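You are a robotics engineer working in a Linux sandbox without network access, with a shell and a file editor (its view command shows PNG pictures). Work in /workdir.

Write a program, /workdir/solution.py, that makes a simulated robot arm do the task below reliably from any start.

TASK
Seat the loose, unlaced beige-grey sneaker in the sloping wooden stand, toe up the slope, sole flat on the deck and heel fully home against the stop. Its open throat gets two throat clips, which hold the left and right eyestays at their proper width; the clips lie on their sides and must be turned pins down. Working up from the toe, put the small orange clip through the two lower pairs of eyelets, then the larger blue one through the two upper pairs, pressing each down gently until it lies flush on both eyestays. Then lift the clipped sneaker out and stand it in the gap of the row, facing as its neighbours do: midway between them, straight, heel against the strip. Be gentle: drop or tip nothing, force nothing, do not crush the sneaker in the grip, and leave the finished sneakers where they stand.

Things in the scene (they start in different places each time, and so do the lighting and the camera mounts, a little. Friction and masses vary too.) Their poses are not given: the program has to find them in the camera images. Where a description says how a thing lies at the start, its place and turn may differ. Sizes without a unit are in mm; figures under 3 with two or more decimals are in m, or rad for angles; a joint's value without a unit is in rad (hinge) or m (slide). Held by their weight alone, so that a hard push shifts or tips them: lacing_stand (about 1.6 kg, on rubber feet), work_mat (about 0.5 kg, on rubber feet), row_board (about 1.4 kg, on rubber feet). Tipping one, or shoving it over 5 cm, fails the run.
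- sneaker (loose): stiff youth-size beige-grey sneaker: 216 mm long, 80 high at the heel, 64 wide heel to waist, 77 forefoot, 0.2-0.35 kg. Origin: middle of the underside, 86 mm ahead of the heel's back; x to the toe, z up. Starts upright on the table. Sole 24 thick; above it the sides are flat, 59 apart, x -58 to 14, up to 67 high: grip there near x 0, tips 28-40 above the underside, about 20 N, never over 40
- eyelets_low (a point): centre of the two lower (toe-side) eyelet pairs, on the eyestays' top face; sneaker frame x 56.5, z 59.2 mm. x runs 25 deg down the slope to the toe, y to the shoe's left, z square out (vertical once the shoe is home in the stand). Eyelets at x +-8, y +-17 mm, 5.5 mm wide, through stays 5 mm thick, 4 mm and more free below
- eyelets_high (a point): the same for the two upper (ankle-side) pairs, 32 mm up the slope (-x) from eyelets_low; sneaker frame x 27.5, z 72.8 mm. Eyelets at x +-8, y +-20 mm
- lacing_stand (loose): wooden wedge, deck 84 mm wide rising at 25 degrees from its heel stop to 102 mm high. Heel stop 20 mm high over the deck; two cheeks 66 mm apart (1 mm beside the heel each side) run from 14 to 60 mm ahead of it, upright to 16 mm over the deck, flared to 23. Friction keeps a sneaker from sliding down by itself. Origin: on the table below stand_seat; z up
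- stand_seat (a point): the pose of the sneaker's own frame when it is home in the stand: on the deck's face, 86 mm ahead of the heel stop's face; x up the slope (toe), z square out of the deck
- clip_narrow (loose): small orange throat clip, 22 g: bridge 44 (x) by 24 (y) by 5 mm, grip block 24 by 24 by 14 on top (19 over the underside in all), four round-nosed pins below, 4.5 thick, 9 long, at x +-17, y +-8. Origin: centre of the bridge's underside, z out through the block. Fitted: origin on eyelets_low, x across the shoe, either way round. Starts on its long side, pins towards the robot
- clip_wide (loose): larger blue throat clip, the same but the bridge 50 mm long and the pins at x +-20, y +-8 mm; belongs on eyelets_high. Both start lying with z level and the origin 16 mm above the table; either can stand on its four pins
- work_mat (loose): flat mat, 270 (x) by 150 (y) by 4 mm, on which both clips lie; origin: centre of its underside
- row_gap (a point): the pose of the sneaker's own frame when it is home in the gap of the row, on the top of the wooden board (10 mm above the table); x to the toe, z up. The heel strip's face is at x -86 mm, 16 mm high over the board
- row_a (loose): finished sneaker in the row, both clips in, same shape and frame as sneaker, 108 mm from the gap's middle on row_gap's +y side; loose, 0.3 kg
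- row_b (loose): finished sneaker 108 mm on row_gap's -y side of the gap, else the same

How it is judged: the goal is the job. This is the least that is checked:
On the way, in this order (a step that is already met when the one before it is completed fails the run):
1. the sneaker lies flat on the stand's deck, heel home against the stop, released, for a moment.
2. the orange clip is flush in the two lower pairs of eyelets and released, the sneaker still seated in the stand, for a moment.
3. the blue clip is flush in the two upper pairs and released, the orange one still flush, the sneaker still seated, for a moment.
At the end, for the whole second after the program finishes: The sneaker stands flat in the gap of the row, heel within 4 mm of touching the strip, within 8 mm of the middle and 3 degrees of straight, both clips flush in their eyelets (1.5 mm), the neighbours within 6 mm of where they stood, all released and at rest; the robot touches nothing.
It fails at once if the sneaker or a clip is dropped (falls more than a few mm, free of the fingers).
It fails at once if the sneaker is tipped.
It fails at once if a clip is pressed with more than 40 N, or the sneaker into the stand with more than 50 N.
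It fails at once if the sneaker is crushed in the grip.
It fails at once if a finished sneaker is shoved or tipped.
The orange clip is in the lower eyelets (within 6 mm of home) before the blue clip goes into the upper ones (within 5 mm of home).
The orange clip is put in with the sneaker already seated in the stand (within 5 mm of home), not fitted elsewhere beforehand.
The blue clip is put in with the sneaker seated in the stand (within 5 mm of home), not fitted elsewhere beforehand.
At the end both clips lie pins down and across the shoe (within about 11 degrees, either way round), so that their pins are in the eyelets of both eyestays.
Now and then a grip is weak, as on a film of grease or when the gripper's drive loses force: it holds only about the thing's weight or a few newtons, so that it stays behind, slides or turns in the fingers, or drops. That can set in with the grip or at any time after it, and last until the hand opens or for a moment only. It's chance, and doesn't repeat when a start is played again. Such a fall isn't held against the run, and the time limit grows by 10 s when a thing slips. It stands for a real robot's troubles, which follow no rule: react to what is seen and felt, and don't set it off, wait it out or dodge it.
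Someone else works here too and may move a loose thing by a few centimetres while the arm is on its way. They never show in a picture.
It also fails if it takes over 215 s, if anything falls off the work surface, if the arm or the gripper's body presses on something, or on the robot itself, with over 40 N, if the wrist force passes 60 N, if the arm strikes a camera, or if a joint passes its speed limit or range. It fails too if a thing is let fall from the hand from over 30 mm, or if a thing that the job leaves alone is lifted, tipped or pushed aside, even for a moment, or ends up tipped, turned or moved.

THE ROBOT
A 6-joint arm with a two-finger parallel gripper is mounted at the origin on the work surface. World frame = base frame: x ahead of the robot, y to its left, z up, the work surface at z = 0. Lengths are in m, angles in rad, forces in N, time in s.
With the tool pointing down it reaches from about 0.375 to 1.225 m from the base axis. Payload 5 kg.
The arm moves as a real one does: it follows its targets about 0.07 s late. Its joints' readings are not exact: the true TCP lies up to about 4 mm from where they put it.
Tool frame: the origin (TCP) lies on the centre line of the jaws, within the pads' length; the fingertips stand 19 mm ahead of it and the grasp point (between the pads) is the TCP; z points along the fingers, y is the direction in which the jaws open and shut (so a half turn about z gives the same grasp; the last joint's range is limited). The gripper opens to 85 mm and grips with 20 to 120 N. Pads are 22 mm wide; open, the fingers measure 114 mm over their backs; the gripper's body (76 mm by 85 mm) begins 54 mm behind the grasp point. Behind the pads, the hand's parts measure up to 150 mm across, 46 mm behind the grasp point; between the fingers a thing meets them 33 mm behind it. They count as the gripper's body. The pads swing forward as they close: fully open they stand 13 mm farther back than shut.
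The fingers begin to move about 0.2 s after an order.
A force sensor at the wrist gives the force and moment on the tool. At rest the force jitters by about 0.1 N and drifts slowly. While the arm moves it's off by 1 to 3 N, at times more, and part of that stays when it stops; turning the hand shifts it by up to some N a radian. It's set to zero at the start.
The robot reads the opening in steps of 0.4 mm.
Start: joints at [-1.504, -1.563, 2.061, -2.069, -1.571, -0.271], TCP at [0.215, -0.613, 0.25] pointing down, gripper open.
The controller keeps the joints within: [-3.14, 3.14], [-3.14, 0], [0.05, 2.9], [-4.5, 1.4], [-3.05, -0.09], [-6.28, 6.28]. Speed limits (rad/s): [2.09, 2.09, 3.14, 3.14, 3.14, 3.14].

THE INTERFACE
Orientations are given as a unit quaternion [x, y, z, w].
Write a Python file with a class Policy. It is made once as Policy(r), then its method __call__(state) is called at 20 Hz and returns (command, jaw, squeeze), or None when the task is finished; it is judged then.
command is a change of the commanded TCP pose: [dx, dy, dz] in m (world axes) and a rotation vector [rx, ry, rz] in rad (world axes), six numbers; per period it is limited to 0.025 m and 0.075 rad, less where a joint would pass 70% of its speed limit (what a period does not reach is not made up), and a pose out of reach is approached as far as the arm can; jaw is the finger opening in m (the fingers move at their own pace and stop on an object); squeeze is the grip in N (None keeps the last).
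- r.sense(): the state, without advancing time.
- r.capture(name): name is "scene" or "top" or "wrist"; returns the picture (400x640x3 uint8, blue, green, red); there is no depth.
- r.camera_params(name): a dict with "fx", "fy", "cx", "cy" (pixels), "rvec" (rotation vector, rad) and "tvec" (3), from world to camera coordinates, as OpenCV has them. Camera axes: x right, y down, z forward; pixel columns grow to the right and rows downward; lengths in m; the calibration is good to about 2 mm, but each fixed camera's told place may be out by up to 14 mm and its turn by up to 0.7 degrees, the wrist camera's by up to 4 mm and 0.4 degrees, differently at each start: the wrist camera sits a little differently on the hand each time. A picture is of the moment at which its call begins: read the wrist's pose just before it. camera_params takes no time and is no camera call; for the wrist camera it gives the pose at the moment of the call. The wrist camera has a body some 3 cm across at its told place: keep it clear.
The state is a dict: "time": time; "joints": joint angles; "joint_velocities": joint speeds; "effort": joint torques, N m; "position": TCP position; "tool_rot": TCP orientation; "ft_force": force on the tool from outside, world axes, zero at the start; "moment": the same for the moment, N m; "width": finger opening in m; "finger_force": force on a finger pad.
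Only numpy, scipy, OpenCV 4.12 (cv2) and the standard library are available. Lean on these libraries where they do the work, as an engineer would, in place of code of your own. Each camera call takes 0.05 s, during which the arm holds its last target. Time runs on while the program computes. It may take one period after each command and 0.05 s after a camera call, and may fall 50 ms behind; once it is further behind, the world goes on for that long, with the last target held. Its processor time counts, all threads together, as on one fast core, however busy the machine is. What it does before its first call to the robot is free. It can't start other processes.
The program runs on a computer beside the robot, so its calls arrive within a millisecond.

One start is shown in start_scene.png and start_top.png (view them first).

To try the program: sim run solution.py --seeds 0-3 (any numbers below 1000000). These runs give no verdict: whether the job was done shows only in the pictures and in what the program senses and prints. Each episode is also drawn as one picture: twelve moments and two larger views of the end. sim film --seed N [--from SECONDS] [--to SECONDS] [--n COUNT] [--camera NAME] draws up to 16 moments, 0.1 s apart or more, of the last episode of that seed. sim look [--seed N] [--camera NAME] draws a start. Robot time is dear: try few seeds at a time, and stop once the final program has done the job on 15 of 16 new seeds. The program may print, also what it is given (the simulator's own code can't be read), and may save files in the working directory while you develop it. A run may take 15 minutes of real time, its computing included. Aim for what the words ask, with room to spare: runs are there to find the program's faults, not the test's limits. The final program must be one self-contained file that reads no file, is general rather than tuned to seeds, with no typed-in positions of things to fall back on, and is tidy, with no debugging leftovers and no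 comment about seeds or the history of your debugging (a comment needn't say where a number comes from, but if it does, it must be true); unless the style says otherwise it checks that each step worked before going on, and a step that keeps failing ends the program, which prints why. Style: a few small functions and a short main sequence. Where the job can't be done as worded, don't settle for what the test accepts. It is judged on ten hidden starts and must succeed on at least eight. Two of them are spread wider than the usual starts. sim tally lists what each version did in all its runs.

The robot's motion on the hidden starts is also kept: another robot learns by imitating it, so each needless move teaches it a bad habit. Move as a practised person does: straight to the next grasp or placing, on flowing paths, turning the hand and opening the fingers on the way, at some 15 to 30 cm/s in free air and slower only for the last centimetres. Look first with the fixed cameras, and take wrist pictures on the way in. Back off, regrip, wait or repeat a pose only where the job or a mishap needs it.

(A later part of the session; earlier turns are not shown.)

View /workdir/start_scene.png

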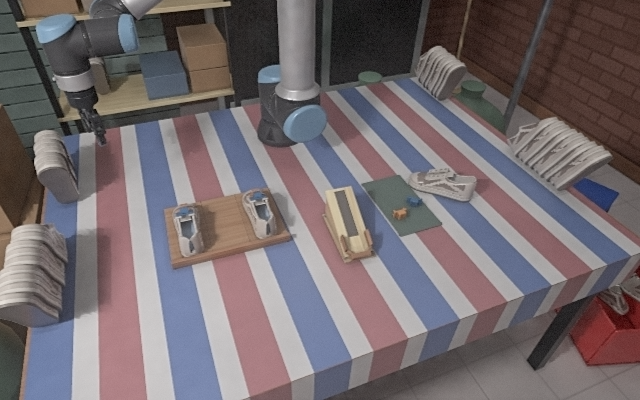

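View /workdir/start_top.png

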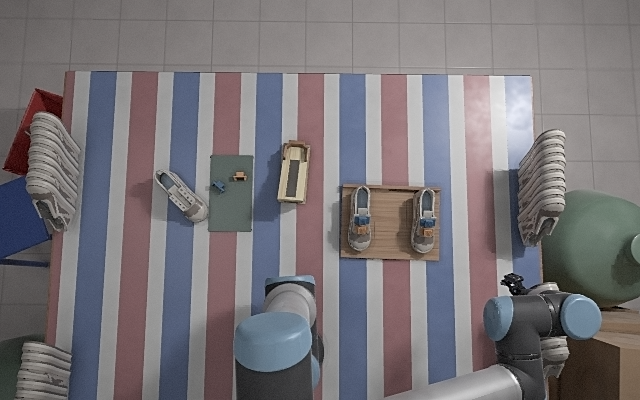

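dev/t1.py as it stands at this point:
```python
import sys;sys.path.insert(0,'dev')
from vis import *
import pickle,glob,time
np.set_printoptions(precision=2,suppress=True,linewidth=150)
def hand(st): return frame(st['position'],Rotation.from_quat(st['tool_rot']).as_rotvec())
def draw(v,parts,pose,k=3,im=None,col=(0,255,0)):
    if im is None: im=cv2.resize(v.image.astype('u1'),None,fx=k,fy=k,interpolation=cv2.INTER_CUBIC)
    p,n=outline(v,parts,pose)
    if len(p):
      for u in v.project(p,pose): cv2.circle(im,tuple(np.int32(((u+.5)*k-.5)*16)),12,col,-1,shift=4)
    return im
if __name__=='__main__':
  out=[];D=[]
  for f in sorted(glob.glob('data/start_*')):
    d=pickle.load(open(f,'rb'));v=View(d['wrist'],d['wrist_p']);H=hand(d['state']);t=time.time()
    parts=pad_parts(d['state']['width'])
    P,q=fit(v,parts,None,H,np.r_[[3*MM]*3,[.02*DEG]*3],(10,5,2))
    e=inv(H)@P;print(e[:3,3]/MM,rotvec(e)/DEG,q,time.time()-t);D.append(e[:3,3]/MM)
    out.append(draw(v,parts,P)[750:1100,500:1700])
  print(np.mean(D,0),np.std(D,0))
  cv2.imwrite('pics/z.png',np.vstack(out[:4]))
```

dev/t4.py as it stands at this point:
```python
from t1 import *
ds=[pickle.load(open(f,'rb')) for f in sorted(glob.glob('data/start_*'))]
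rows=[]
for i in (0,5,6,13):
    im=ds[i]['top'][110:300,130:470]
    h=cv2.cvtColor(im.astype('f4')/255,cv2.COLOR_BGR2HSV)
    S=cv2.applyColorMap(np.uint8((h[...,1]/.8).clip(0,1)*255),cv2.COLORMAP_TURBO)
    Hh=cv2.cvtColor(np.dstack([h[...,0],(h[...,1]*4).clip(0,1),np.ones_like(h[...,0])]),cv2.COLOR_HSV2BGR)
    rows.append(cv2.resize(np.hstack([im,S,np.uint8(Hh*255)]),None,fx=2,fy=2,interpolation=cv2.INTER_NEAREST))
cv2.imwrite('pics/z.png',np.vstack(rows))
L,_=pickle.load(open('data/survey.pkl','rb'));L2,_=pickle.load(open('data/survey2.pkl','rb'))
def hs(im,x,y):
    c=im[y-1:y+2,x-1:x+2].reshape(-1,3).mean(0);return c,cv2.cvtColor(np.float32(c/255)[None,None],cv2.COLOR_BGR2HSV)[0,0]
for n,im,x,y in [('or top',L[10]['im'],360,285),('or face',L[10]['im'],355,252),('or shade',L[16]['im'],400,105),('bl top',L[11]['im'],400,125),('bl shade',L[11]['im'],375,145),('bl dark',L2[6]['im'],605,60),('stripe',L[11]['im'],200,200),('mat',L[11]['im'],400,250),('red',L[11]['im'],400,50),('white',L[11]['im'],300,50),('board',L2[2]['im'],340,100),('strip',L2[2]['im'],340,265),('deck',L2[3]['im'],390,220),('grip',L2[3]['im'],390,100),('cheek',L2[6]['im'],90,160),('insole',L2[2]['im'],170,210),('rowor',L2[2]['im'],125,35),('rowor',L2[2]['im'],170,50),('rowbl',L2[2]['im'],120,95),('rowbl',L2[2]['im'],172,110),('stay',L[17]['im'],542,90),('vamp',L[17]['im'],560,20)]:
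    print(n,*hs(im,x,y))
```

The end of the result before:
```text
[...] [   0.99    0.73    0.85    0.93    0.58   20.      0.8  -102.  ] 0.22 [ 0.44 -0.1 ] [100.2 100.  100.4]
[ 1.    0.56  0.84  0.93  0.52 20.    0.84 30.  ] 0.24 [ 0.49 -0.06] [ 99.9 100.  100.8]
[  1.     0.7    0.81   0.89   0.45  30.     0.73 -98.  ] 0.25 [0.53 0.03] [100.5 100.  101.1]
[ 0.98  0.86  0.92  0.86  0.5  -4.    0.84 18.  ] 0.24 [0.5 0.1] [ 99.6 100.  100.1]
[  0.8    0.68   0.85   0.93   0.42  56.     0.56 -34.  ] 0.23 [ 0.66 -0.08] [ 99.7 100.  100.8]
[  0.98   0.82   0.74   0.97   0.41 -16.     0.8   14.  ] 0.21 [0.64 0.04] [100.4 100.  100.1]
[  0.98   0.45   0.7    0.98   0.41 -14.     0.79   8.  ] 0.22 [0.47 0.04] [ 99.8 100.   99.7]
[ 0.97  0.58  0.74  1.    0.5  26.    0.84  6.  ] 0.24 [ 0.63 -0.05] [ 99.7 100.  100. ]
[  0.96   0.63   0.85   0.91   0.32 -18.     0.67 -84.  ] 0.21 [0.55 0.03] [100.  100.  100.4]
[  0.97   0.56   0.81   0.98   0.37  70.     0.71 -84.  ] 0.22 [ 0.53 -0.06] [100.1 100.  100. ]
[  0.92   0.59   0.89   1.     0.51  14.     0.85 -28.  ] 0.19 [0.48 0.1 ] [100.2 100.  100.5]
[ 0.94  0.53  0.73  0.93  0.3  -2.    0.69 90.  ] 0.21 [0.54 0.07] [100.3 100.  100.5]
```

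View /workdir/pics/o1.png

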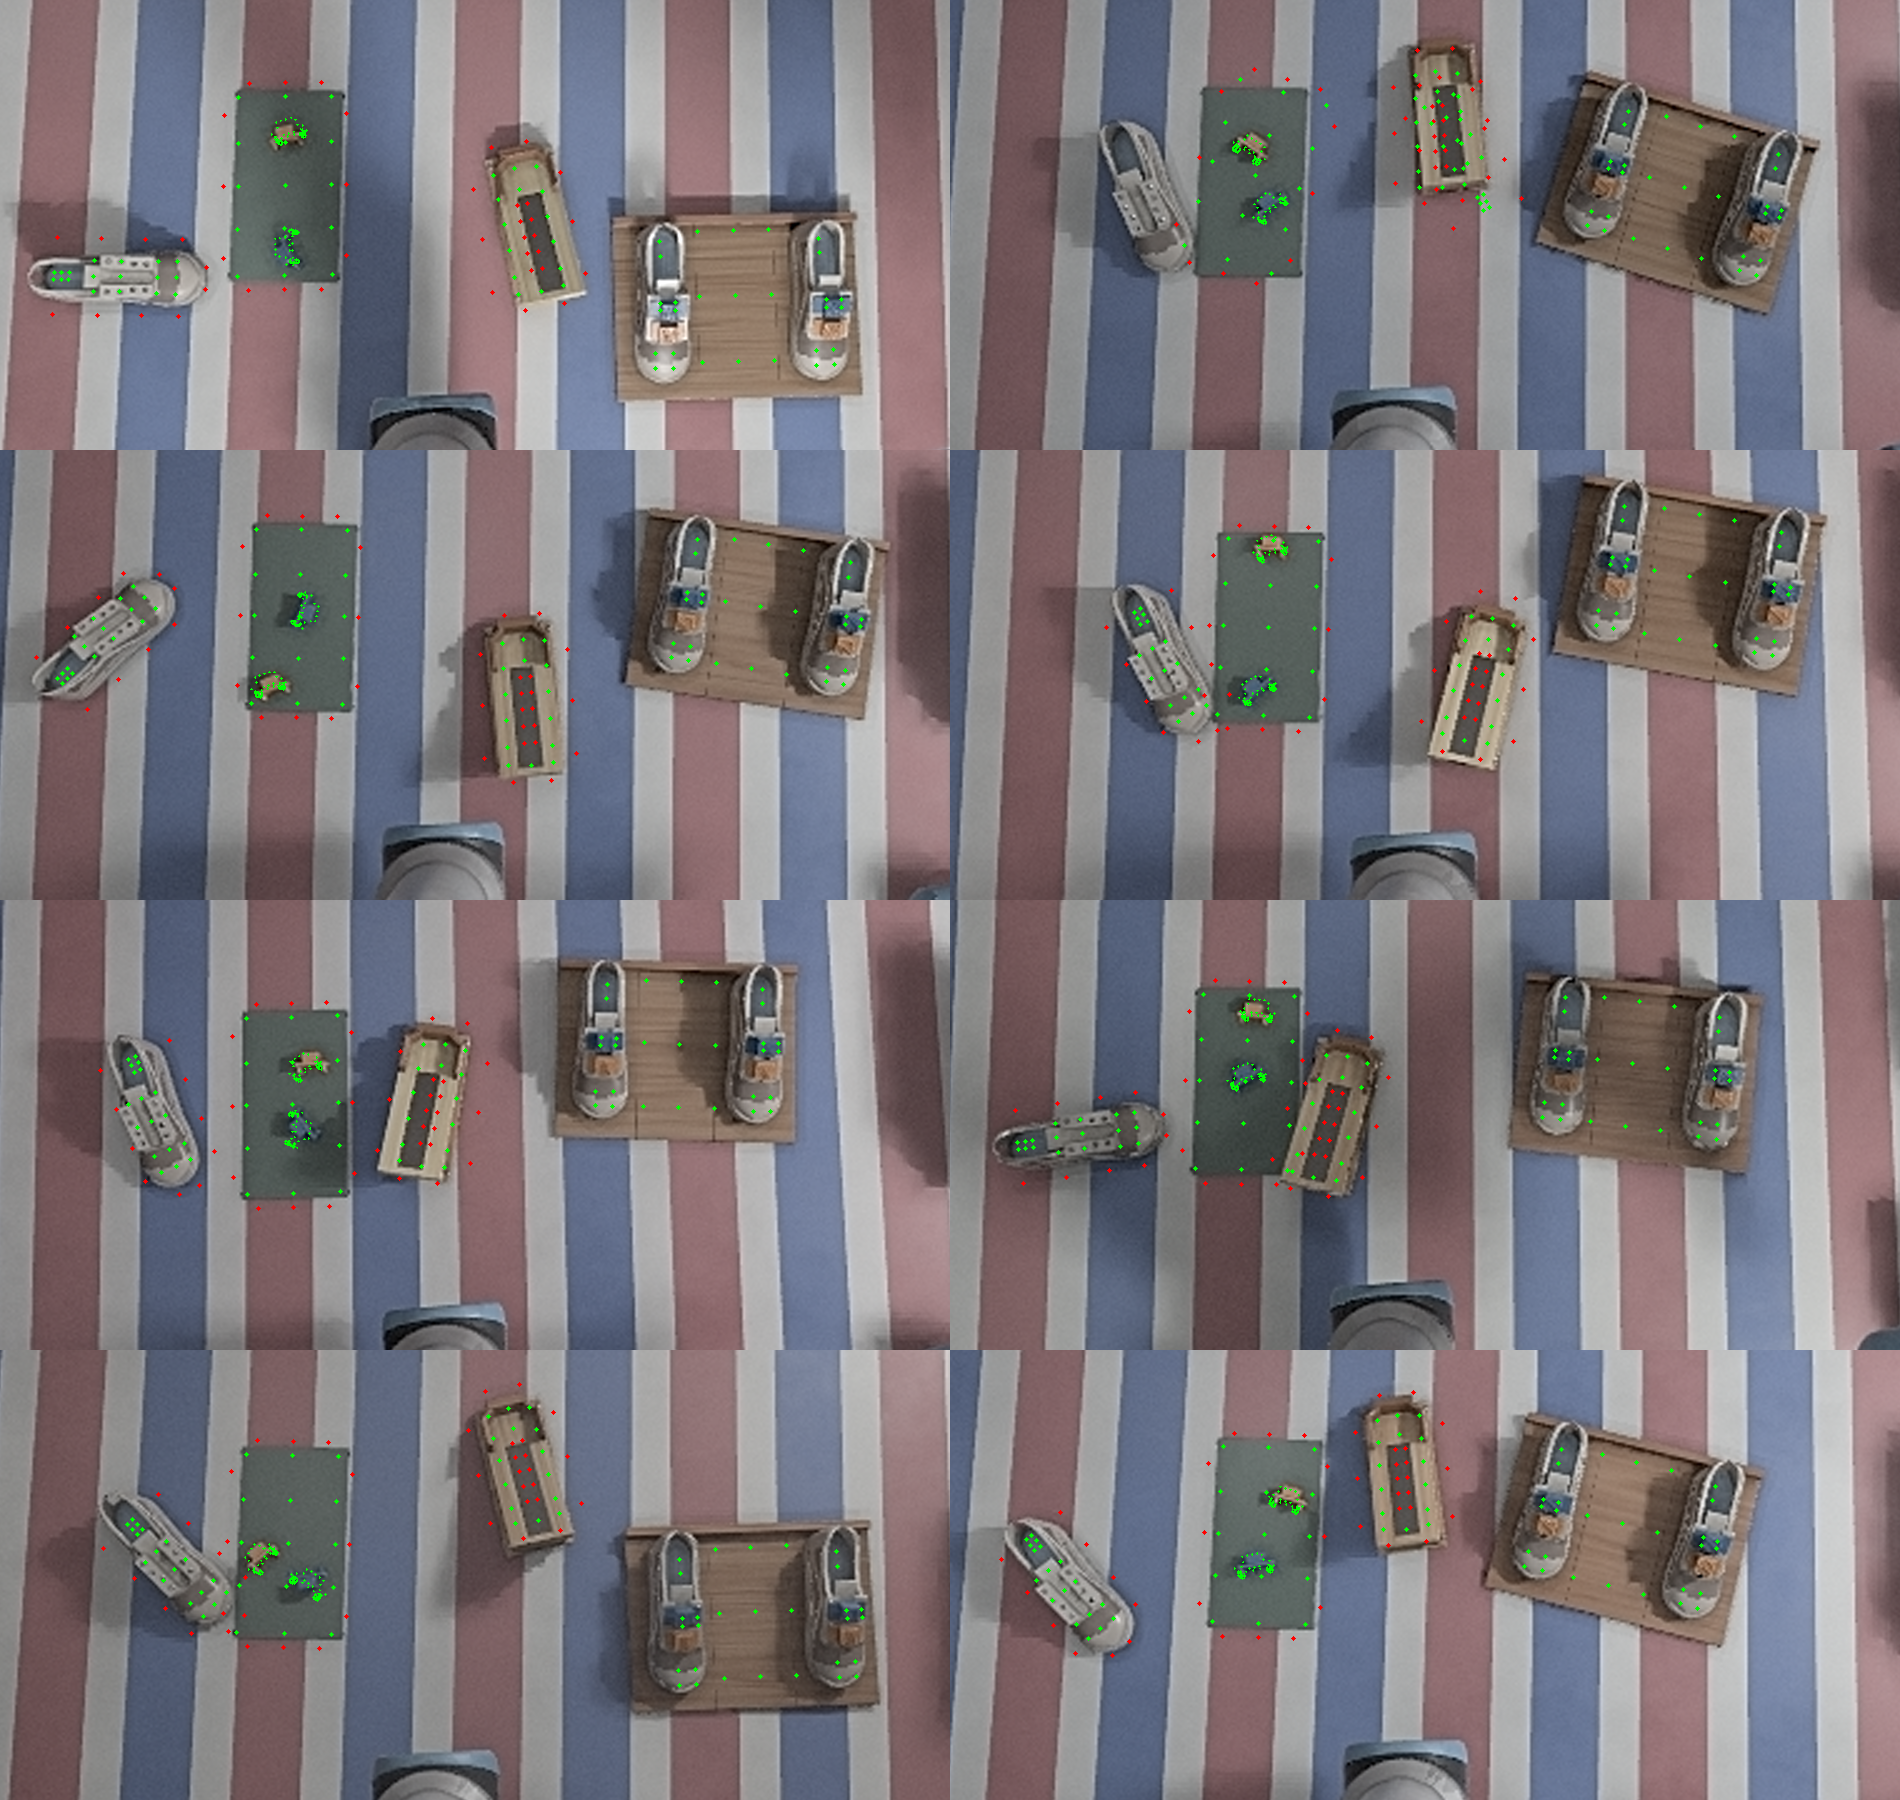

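```bash
cd /workdir; cat > dev/t4.py <<'E'
from t1 import *
ds=[pickle.load(open(f,'rb')) for f in sorted(glob.glob('data/start_*'))]
rows=[]
for i in range(14):
    im=ds[i]['top'][130:270,110:350]
    h=cv2.cvtColor(im.astype('f4')/255,cv2.COLOR_BGR2HSV)
    Hh=cv2.cvtColor(np.dstack([h[...,0],(h[...,1]*6).clip(0,1),np.ones_like(h[...,0])]),cv2.COLOR_HSV2BGR)
    rows.append(cv2.resize(np.uint8(Hh*255),None,fx=2,fy=2,interpolation=cv2.INTER_NEAREST))
    for n in ('top','wrist'):
      H=cv2.cvtColor(ds[i][n].astype('f4')/255,cv2.COLOR_BGR2HSV)[90:260,100:520].reshape(-1,3);I=ds[i][n][90:260,100:520].reshape(-1,3)
      b=H[(H[:,0]>200)&(H[:,0]<250)&(H[:,1]>.15)];w=I[(H[:,1]<.1)&(H[:,2]>np.percentile(H[:,2],50))]
      w=np.median(w/w[:,1:2],0)
      print(i,n,np.median(b,0),w*100,end=' | ')
    print()
rows+=[rows[0]*0]*2
cv2.imwrite('pics/z.png',np.vstack([np.hstack(rows[i:i+4]) for i in range(0,16,4)]))
E
python3 dev/t4.py
```

View /workdir/pics/z.png

```text
0 top [221.67   0.29   0.52] [100. 100. 100.] | 0 wrist [222.13   0.32   0.54] [ 98.18 100.   102.37] | 
1 top [221.54   0.3    0.49] [100.63 100.    99.31] | 1 wrist [222.22   0.32   0.63] [ 97.93 100.   102.33] | 
2 top [221.54   0.29   0.51] [100. 100. 100.] | 2 wrist [222.22   0.34   0.64] [ 98.96 100.   102.11] | 
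3 top [222.     0.28   0.5 ] [ 99.46 100.   100.54] | 3 wrist [222.86   0.33   0.65] [ 98.94 100.   103.09] | 
4 top [222.86   0.28   0.51] [100.   100.   100.64] | 4 wrist [222.69   0.32   0.64] [ 98.77 100.   102.67] | 
5 top [220.8    0.29   0.48] [ 99.34 100.    99.42] | 5 wrist [221.54   0.34   0.62] [ 97.88 100.   102.13] | 
6 top [222.58   0.25   0.49] [ 99.37 100.   100.  ] | 6 wrist [221.63   0.34   0.57] [ 98.24 100.   101.76] | 
7 top [221.43   0.29   0.55] [100.   100.    99.43] | 7 wrist [222.69   0.32   0.62] [ 98.38 100.   102.75] | 
8 top [220.5    0.29   0.52] [ 99.48 100.    98.91] | 8 wrist [223.2    0.31   0.62] [ 98.39 100.   103.33] | 
9 top [220.59   0.3    0.51] [ 99.43 100.    99.37] | 9 wrist [222.69   0.3    0.67] [ 98.48 100.   102.06] | 
10 top [221.86   0.27   0.52] [ 99.48 100.   100.  ] | 10 wrist [222.22   0.34   0.63] [ 98.83 100.   102.12] | 
11 top [220.91   0.3    0.52] [100.   100.    99.35] | 11 wrist [222.22   0.33   0.63] [ 98.11 100.   103.3 ] | 
12 top [221.63   0.29   0.49] [100. 100. 100.] | 12 wrist [222.     0.35   0.55] [ 98.86 100.   102.23] | 
13 top [222.44   0.26   0.55] [100. 100. 100.] | 13 wrist [222.86   0.32   0.6 ] [ 98.88 100.   102.7 ] |
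```

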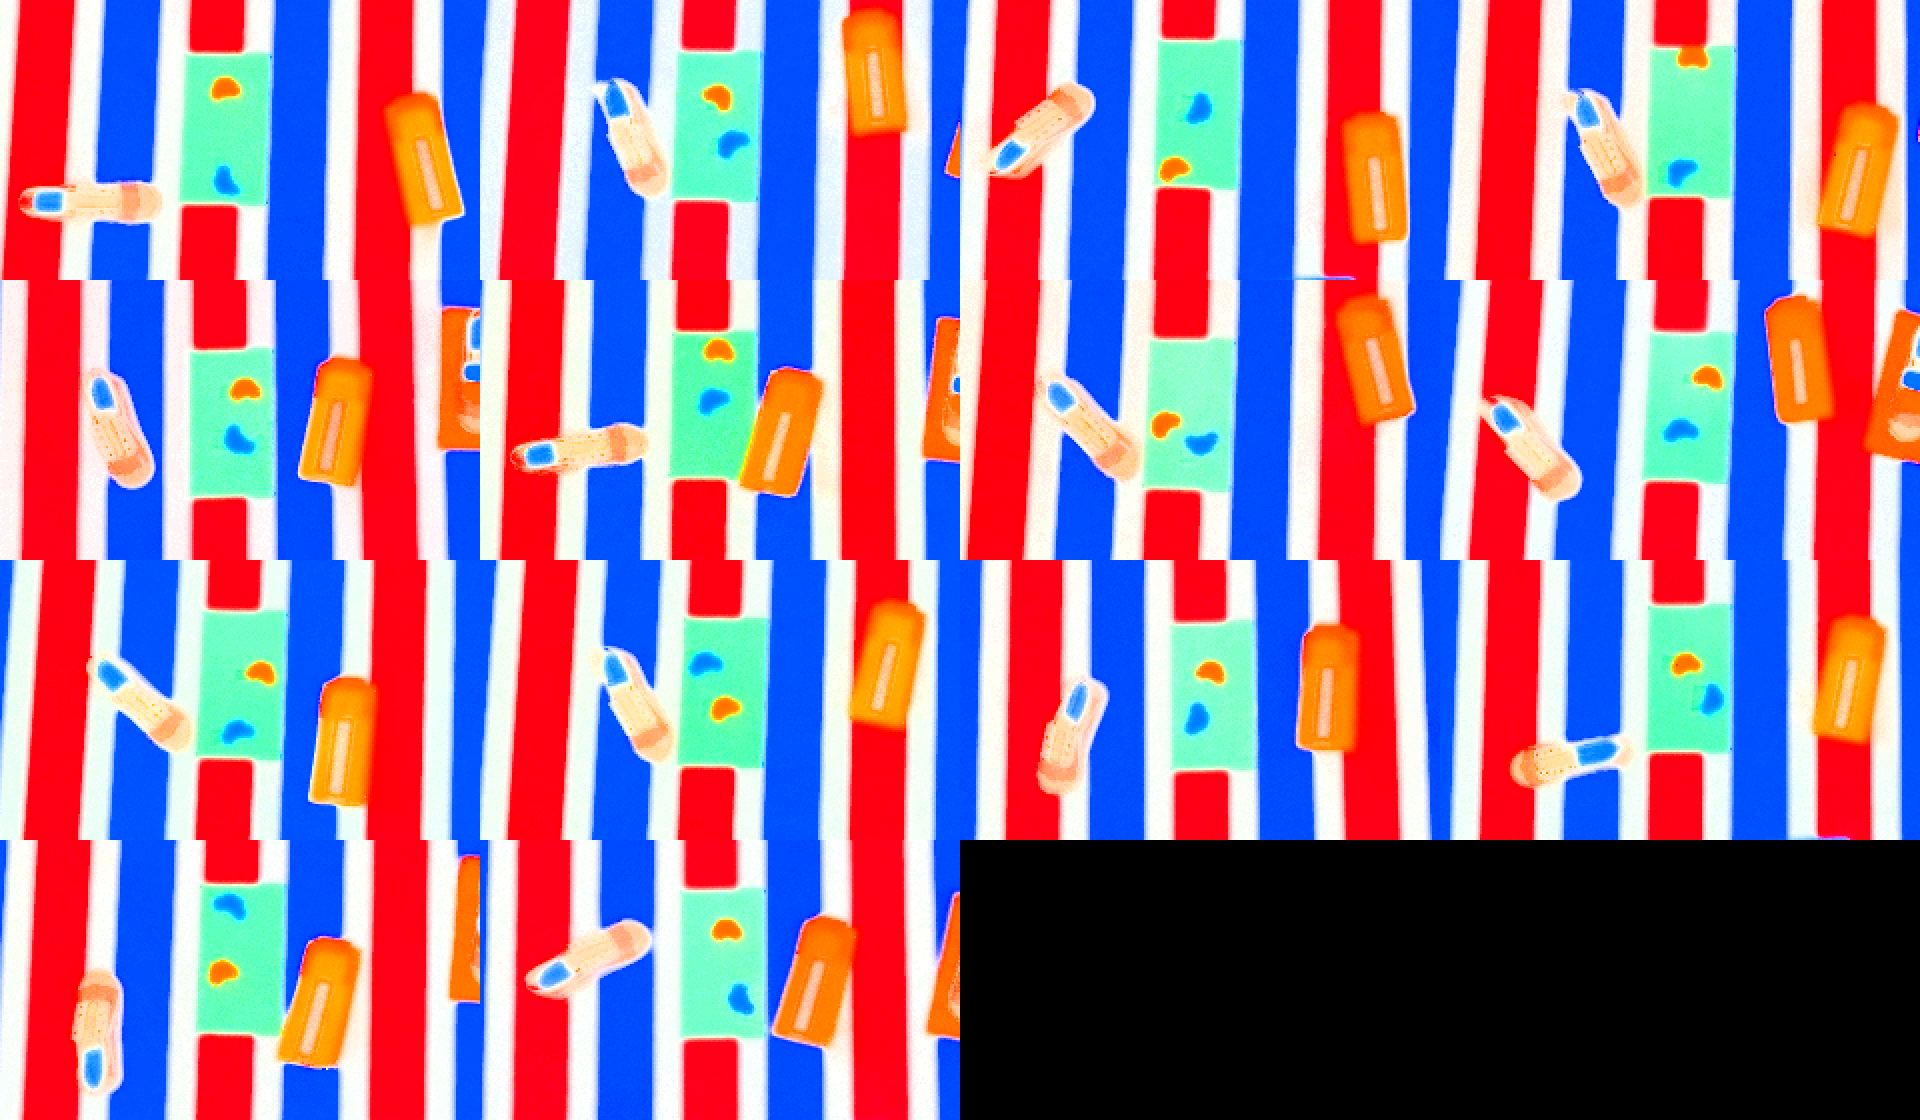

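```bash
cd /workdir; cat > dev/t6.py <<'E'
from t1 import *
L,_=pickle.load(open('data/survey.pkl','rb'));L2,_=pickle.load(open('data/survey2.pkl','rb'))
def V(l):
    v=View(l['im'],l['p']);H=hand(l['st']);v.from_world=v.from_world@H@shift(-.45*MM,-2.34*MM,-.6*MM)@inv(H);return v
def tri(obs,sub=True):
    o=[]
    for l,x,y in obs:
        p=np.float32([[[x,y]]])
        if sub:p=cv2.cornerSubPix(cv2.cvtColor(l['im'],cv2.COLOR_BGR2GRAY),p,(4,4),(-1,-1),(3,30,.01))
        o.append((V(l),p[0,0]))
    r=least_squares(lambda X:np.concatenate([v.project(X)-p for v,p in o]),[.65,-.04,.04]);print(r.x/MM,r.fun);return r.x
if __name__=='__main__':
  a=tri([(L2[3],370,196),(L2[4],275,146),(L2[6],123,124),(L2[7],468,117),(L[4],494,116),(L[7],260,26)])
  b=tri([(L2[3],411,190),(L2[4],319,140),(L2[6],172,117),(L2[7],461,63),(L[4],543,100),(L[7],306,20)])
  print(norm(a-b))
  c=(a+b)/2;y=(b-a)/norm(b-a);yaw=heading(y)+np.pi/2
  S=shift(*c)@turn(z=yaw)@turn(y=-25*DEG)
  out=[]
  S=S@shift(x=.026)
  for l in (L2[3],L2[4],L2[6],L2[7],L[4],L[7]):
    v=V(l);P,q=fit(v,[box((-26,104),(-16,16),(0,0))],darkness,S,np.r_[[3*MM]*3,[.5*DEG]*2,2*DEG]);print(q,(inv(S)@P)[:3,3]/MM,rotvec(inv(S)@P)/DEG,P[2,3])
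    im=draw(v,[box((-26,104),(-16,16),(0,0))],P,2)
    for pts in (box((-86,-86),(-24,24),(0,20)),box((-72,-26),(33,33),(0,16)),box((-72,-26),(-33,-33),(0,16)),box((-86,130),(-42,42),(0,0))): draw(v,[pts],P,2,im,(255,255,0))
    u=int(v.project(S[:3,3])[0]*2);u=min(max(u,320),960);out.append(im[:640,u-320:u+320])
  cv2.imwrite('pics/z.png',np.vstack([np.hstack(out[:3]),np.hstack(out[3:])]))
E
python3 dev/t6.py
```

View /workdir/pics/z.png

```text
[ 527.93 -109.22   38.99] [  9.25   0.44   9.88  -0.7   10.02  -0.42  -6.98 -42.75  11.52  -1.32  10.35  -1.09]
[520.98 -90.46  36.02] [ -9.03  -0.59  -9.39   0.12  -9.18   0.4    6.85  42.84 -11.59   2.12  -9.6    1.  ]
0.02022346665096772
0.3108108108108108 [ 0.64 -2.74  1.6 ] [-0.08 -0.04 -4.15] 0.050210230242961375
0.5544554455445545 [ 0.1  -2.84  2.63] [-0.02  0.   -5.13] 0.05091821407192916
0.6385542168674698 [-0.18 -3.25  1.73] [ 0.11  0.09 -5.38] 0.04998378127960209
0.2765957446808511 [ 0.07 -2.76  1.53] [-0.03 -0.01 -3.52] 0.04991115607752432
0.2692307692307692 [ 1.   -1.92  1.39] [-0.12 -0.06 -2.81] 0.05017125814913626
0.39285714285714285 [-0.09 -0.42  0.38] [ 0.    0.   -0.91] 0.048800993056428585
```

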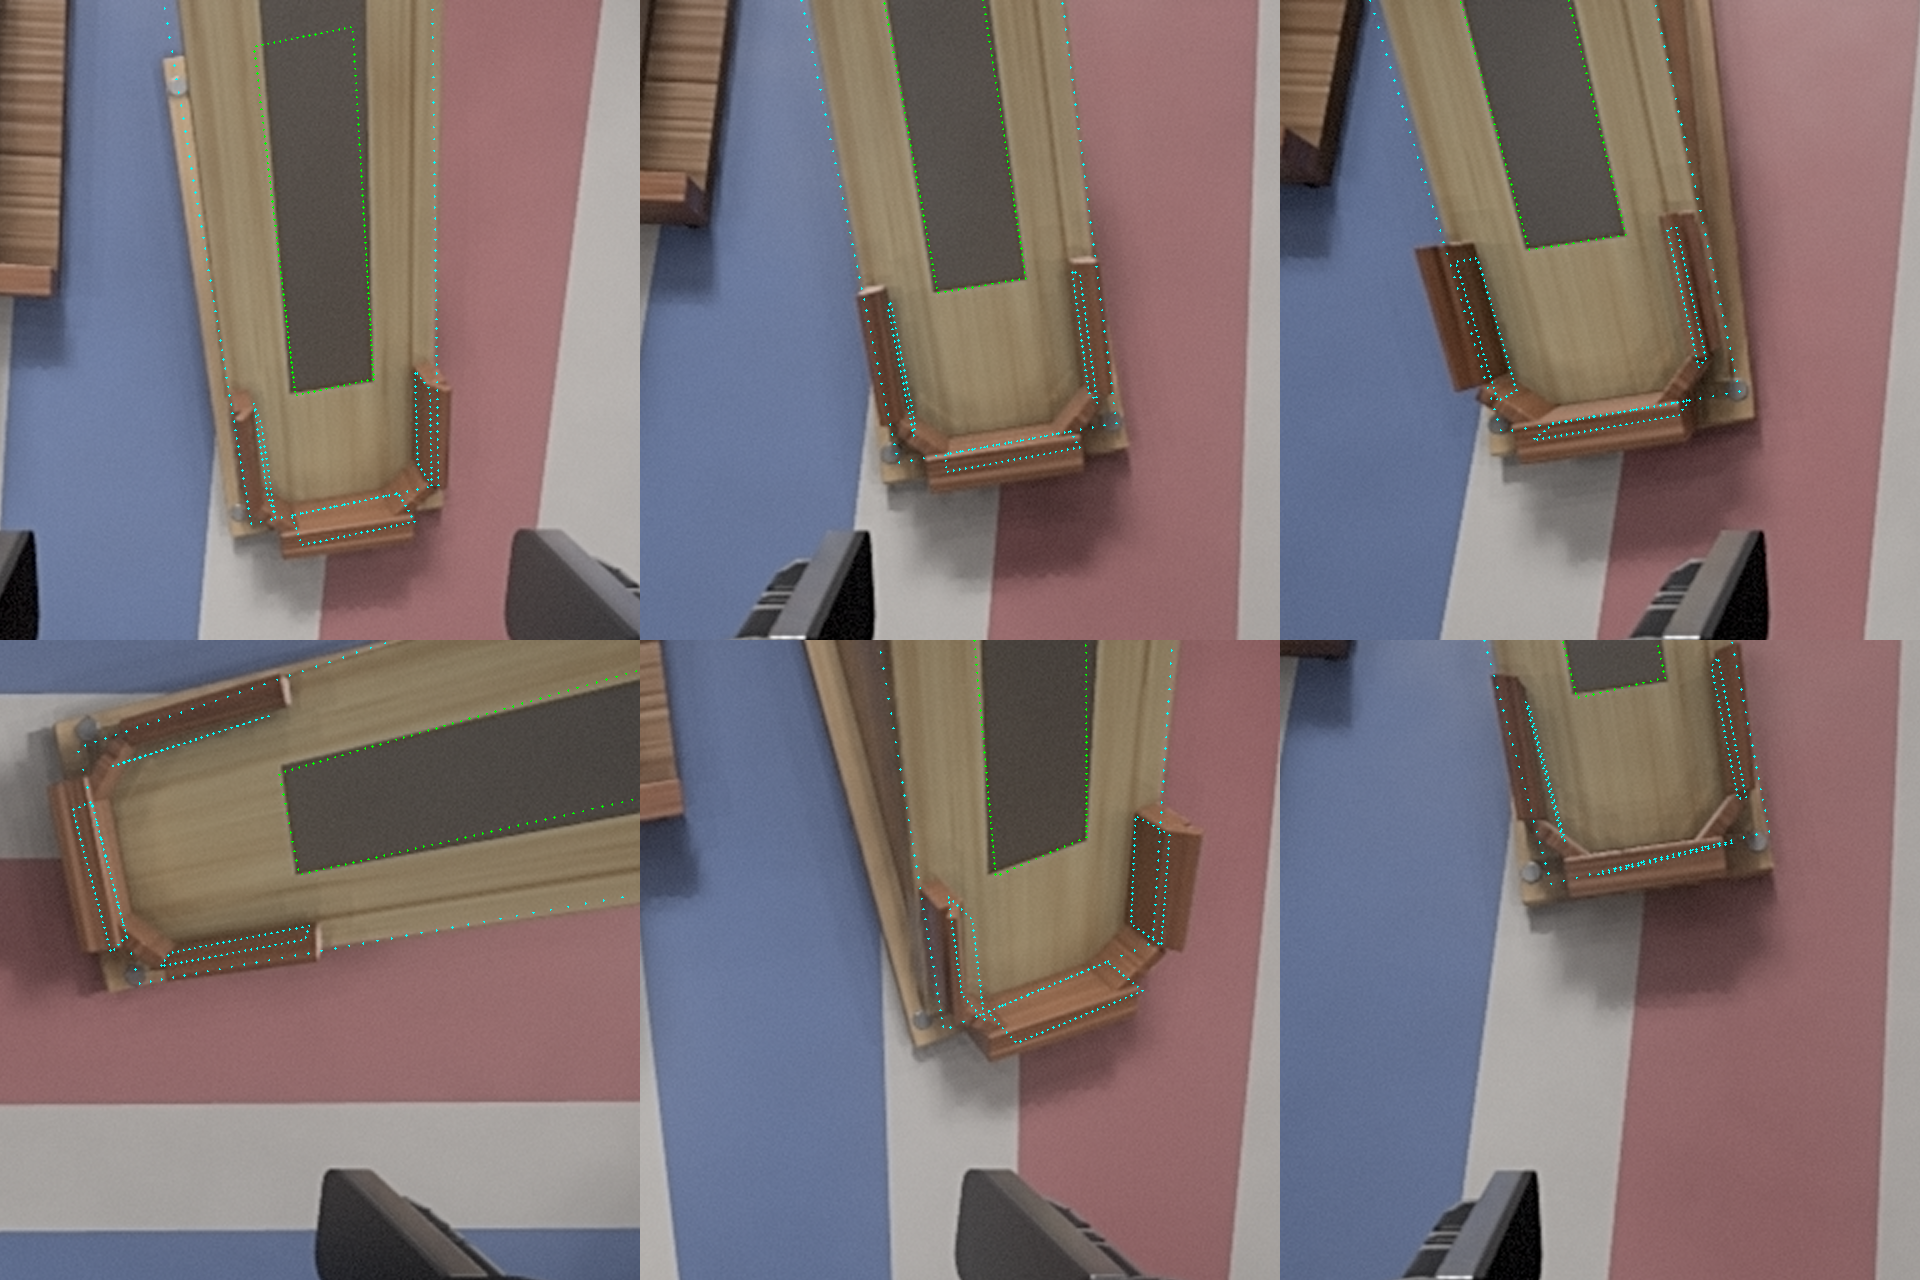

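```bash
cd /workdir; cat > dev/t7.py <<'E'
from t6 import *
a=tri([(L2[3],370,196),(L2[4],275,146),(L2[6],123,124),(L2[7],461,63),(L[4],494,116),(L[7],260,26)])
b=tri([(L2[3],411,190),(L2[4],319,140),(L2[6],172,117),(L2[7],468,117),(L[4],543,100),(L[7],306,20)])
print(norm(a-b))
c=(a+b)/2;y=(b-a)/norm(b-a);yaw=heading(y)+np.pi/2
S=shift(*c)@turn(z=yaw)@turn(y=-25*DEG)@shift(x=.024)
def rect(v,P,z=0):
    g=grid(np.arange(-110,150,.25),np.arange(-55,55,.25),(z,)).reshape(1040,440,3)
    im=sample(v.image,v.project(g,P)).astype('u1').copy()
    for x in (-86,-72,-26,100,120,130): cv2.line(im,(0,(x+110)*4),(30,(x+110)*4),(0,255,0));cv2.line(im,(200,(x+110)*4),(240,(x+110)*4),(0,255,0))
    for y in (-42,-33,33,42): cv2.line(im,((y+55)*4,300),((y+55)*4,500),(0,255,0))
    return im
out=[];strip=[box((-24,160),(-16,16),(0,0))]
for l in (L2[3],L2[4],L2[6],L2[7],L[4],L[7]):
    v=V(l);P,q=fit(v,strip,darkness,S,np.r_[[3*MM]*3,[.5*DEG]*2,2*DEG],(8,6,3,2));print(q,(inv(S)@P)[:3,3]/MM,rotvec(inv(S)@P)/DEG,P[2,3])
    if len(out)<3: out.append(rect(v,P))
d=pickle.load(open(sorted(glob.glob('data/start_*'))[0],'rb'));v=View(d['top'],d['top_p'])
P,q=fit(v,[box((-24,116),(-16,16),(0,0))],darkness,S,np.r_[[8*MM]*2,.0001,[.01*DEG]*2,2*DEG],(5,3,2));out.append(rect(v,P));print(q)
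cv2.imwrite('pics/z.png',np.hstack(out))
E
python3 dev/t7.py
```

View /workdir/pics/z.png

```text
[ 528.37 -116.44   37.61] [ 0.01  0.07  0.03 -0.36  0.29  0.06 -0.04 -0.47 -0.05  0.39  0.36 -0.15]
[520.6  -83.5   37.55] [ 0.02 -0.18  0.18 -0.25  0.2  -0.12 -0.09 -0.35 -0.02  0.47  0.11 -0.04]
0.03385270649614101
0.9714285714285714 [2.86 0.97 5.05] [-0.17 -0.18  0.28] 0.053500683302164516
0.7567567567567568 [0.49 0.08 4.54] [ 0.01 -0.05  0.17] 0.052041136446619014
0.6229508196721312 [ 0.01 -0.51  2.97] [ 0.15 -0.01 -0.07] 0.050413346014905394
0.5671641791044776 [0.62 0.43 5.46] [-0.05 -0.05  0.19] 0.05293276324863649
0.6491228070175439 [2.05 1.54 2.44] [-0.29 -0.01  0.93] 0.05080175922479084
0.0 [-0. -0. -0.] [-0.  0. -0.] 0.04771992168242965
0.9032258064516129
```

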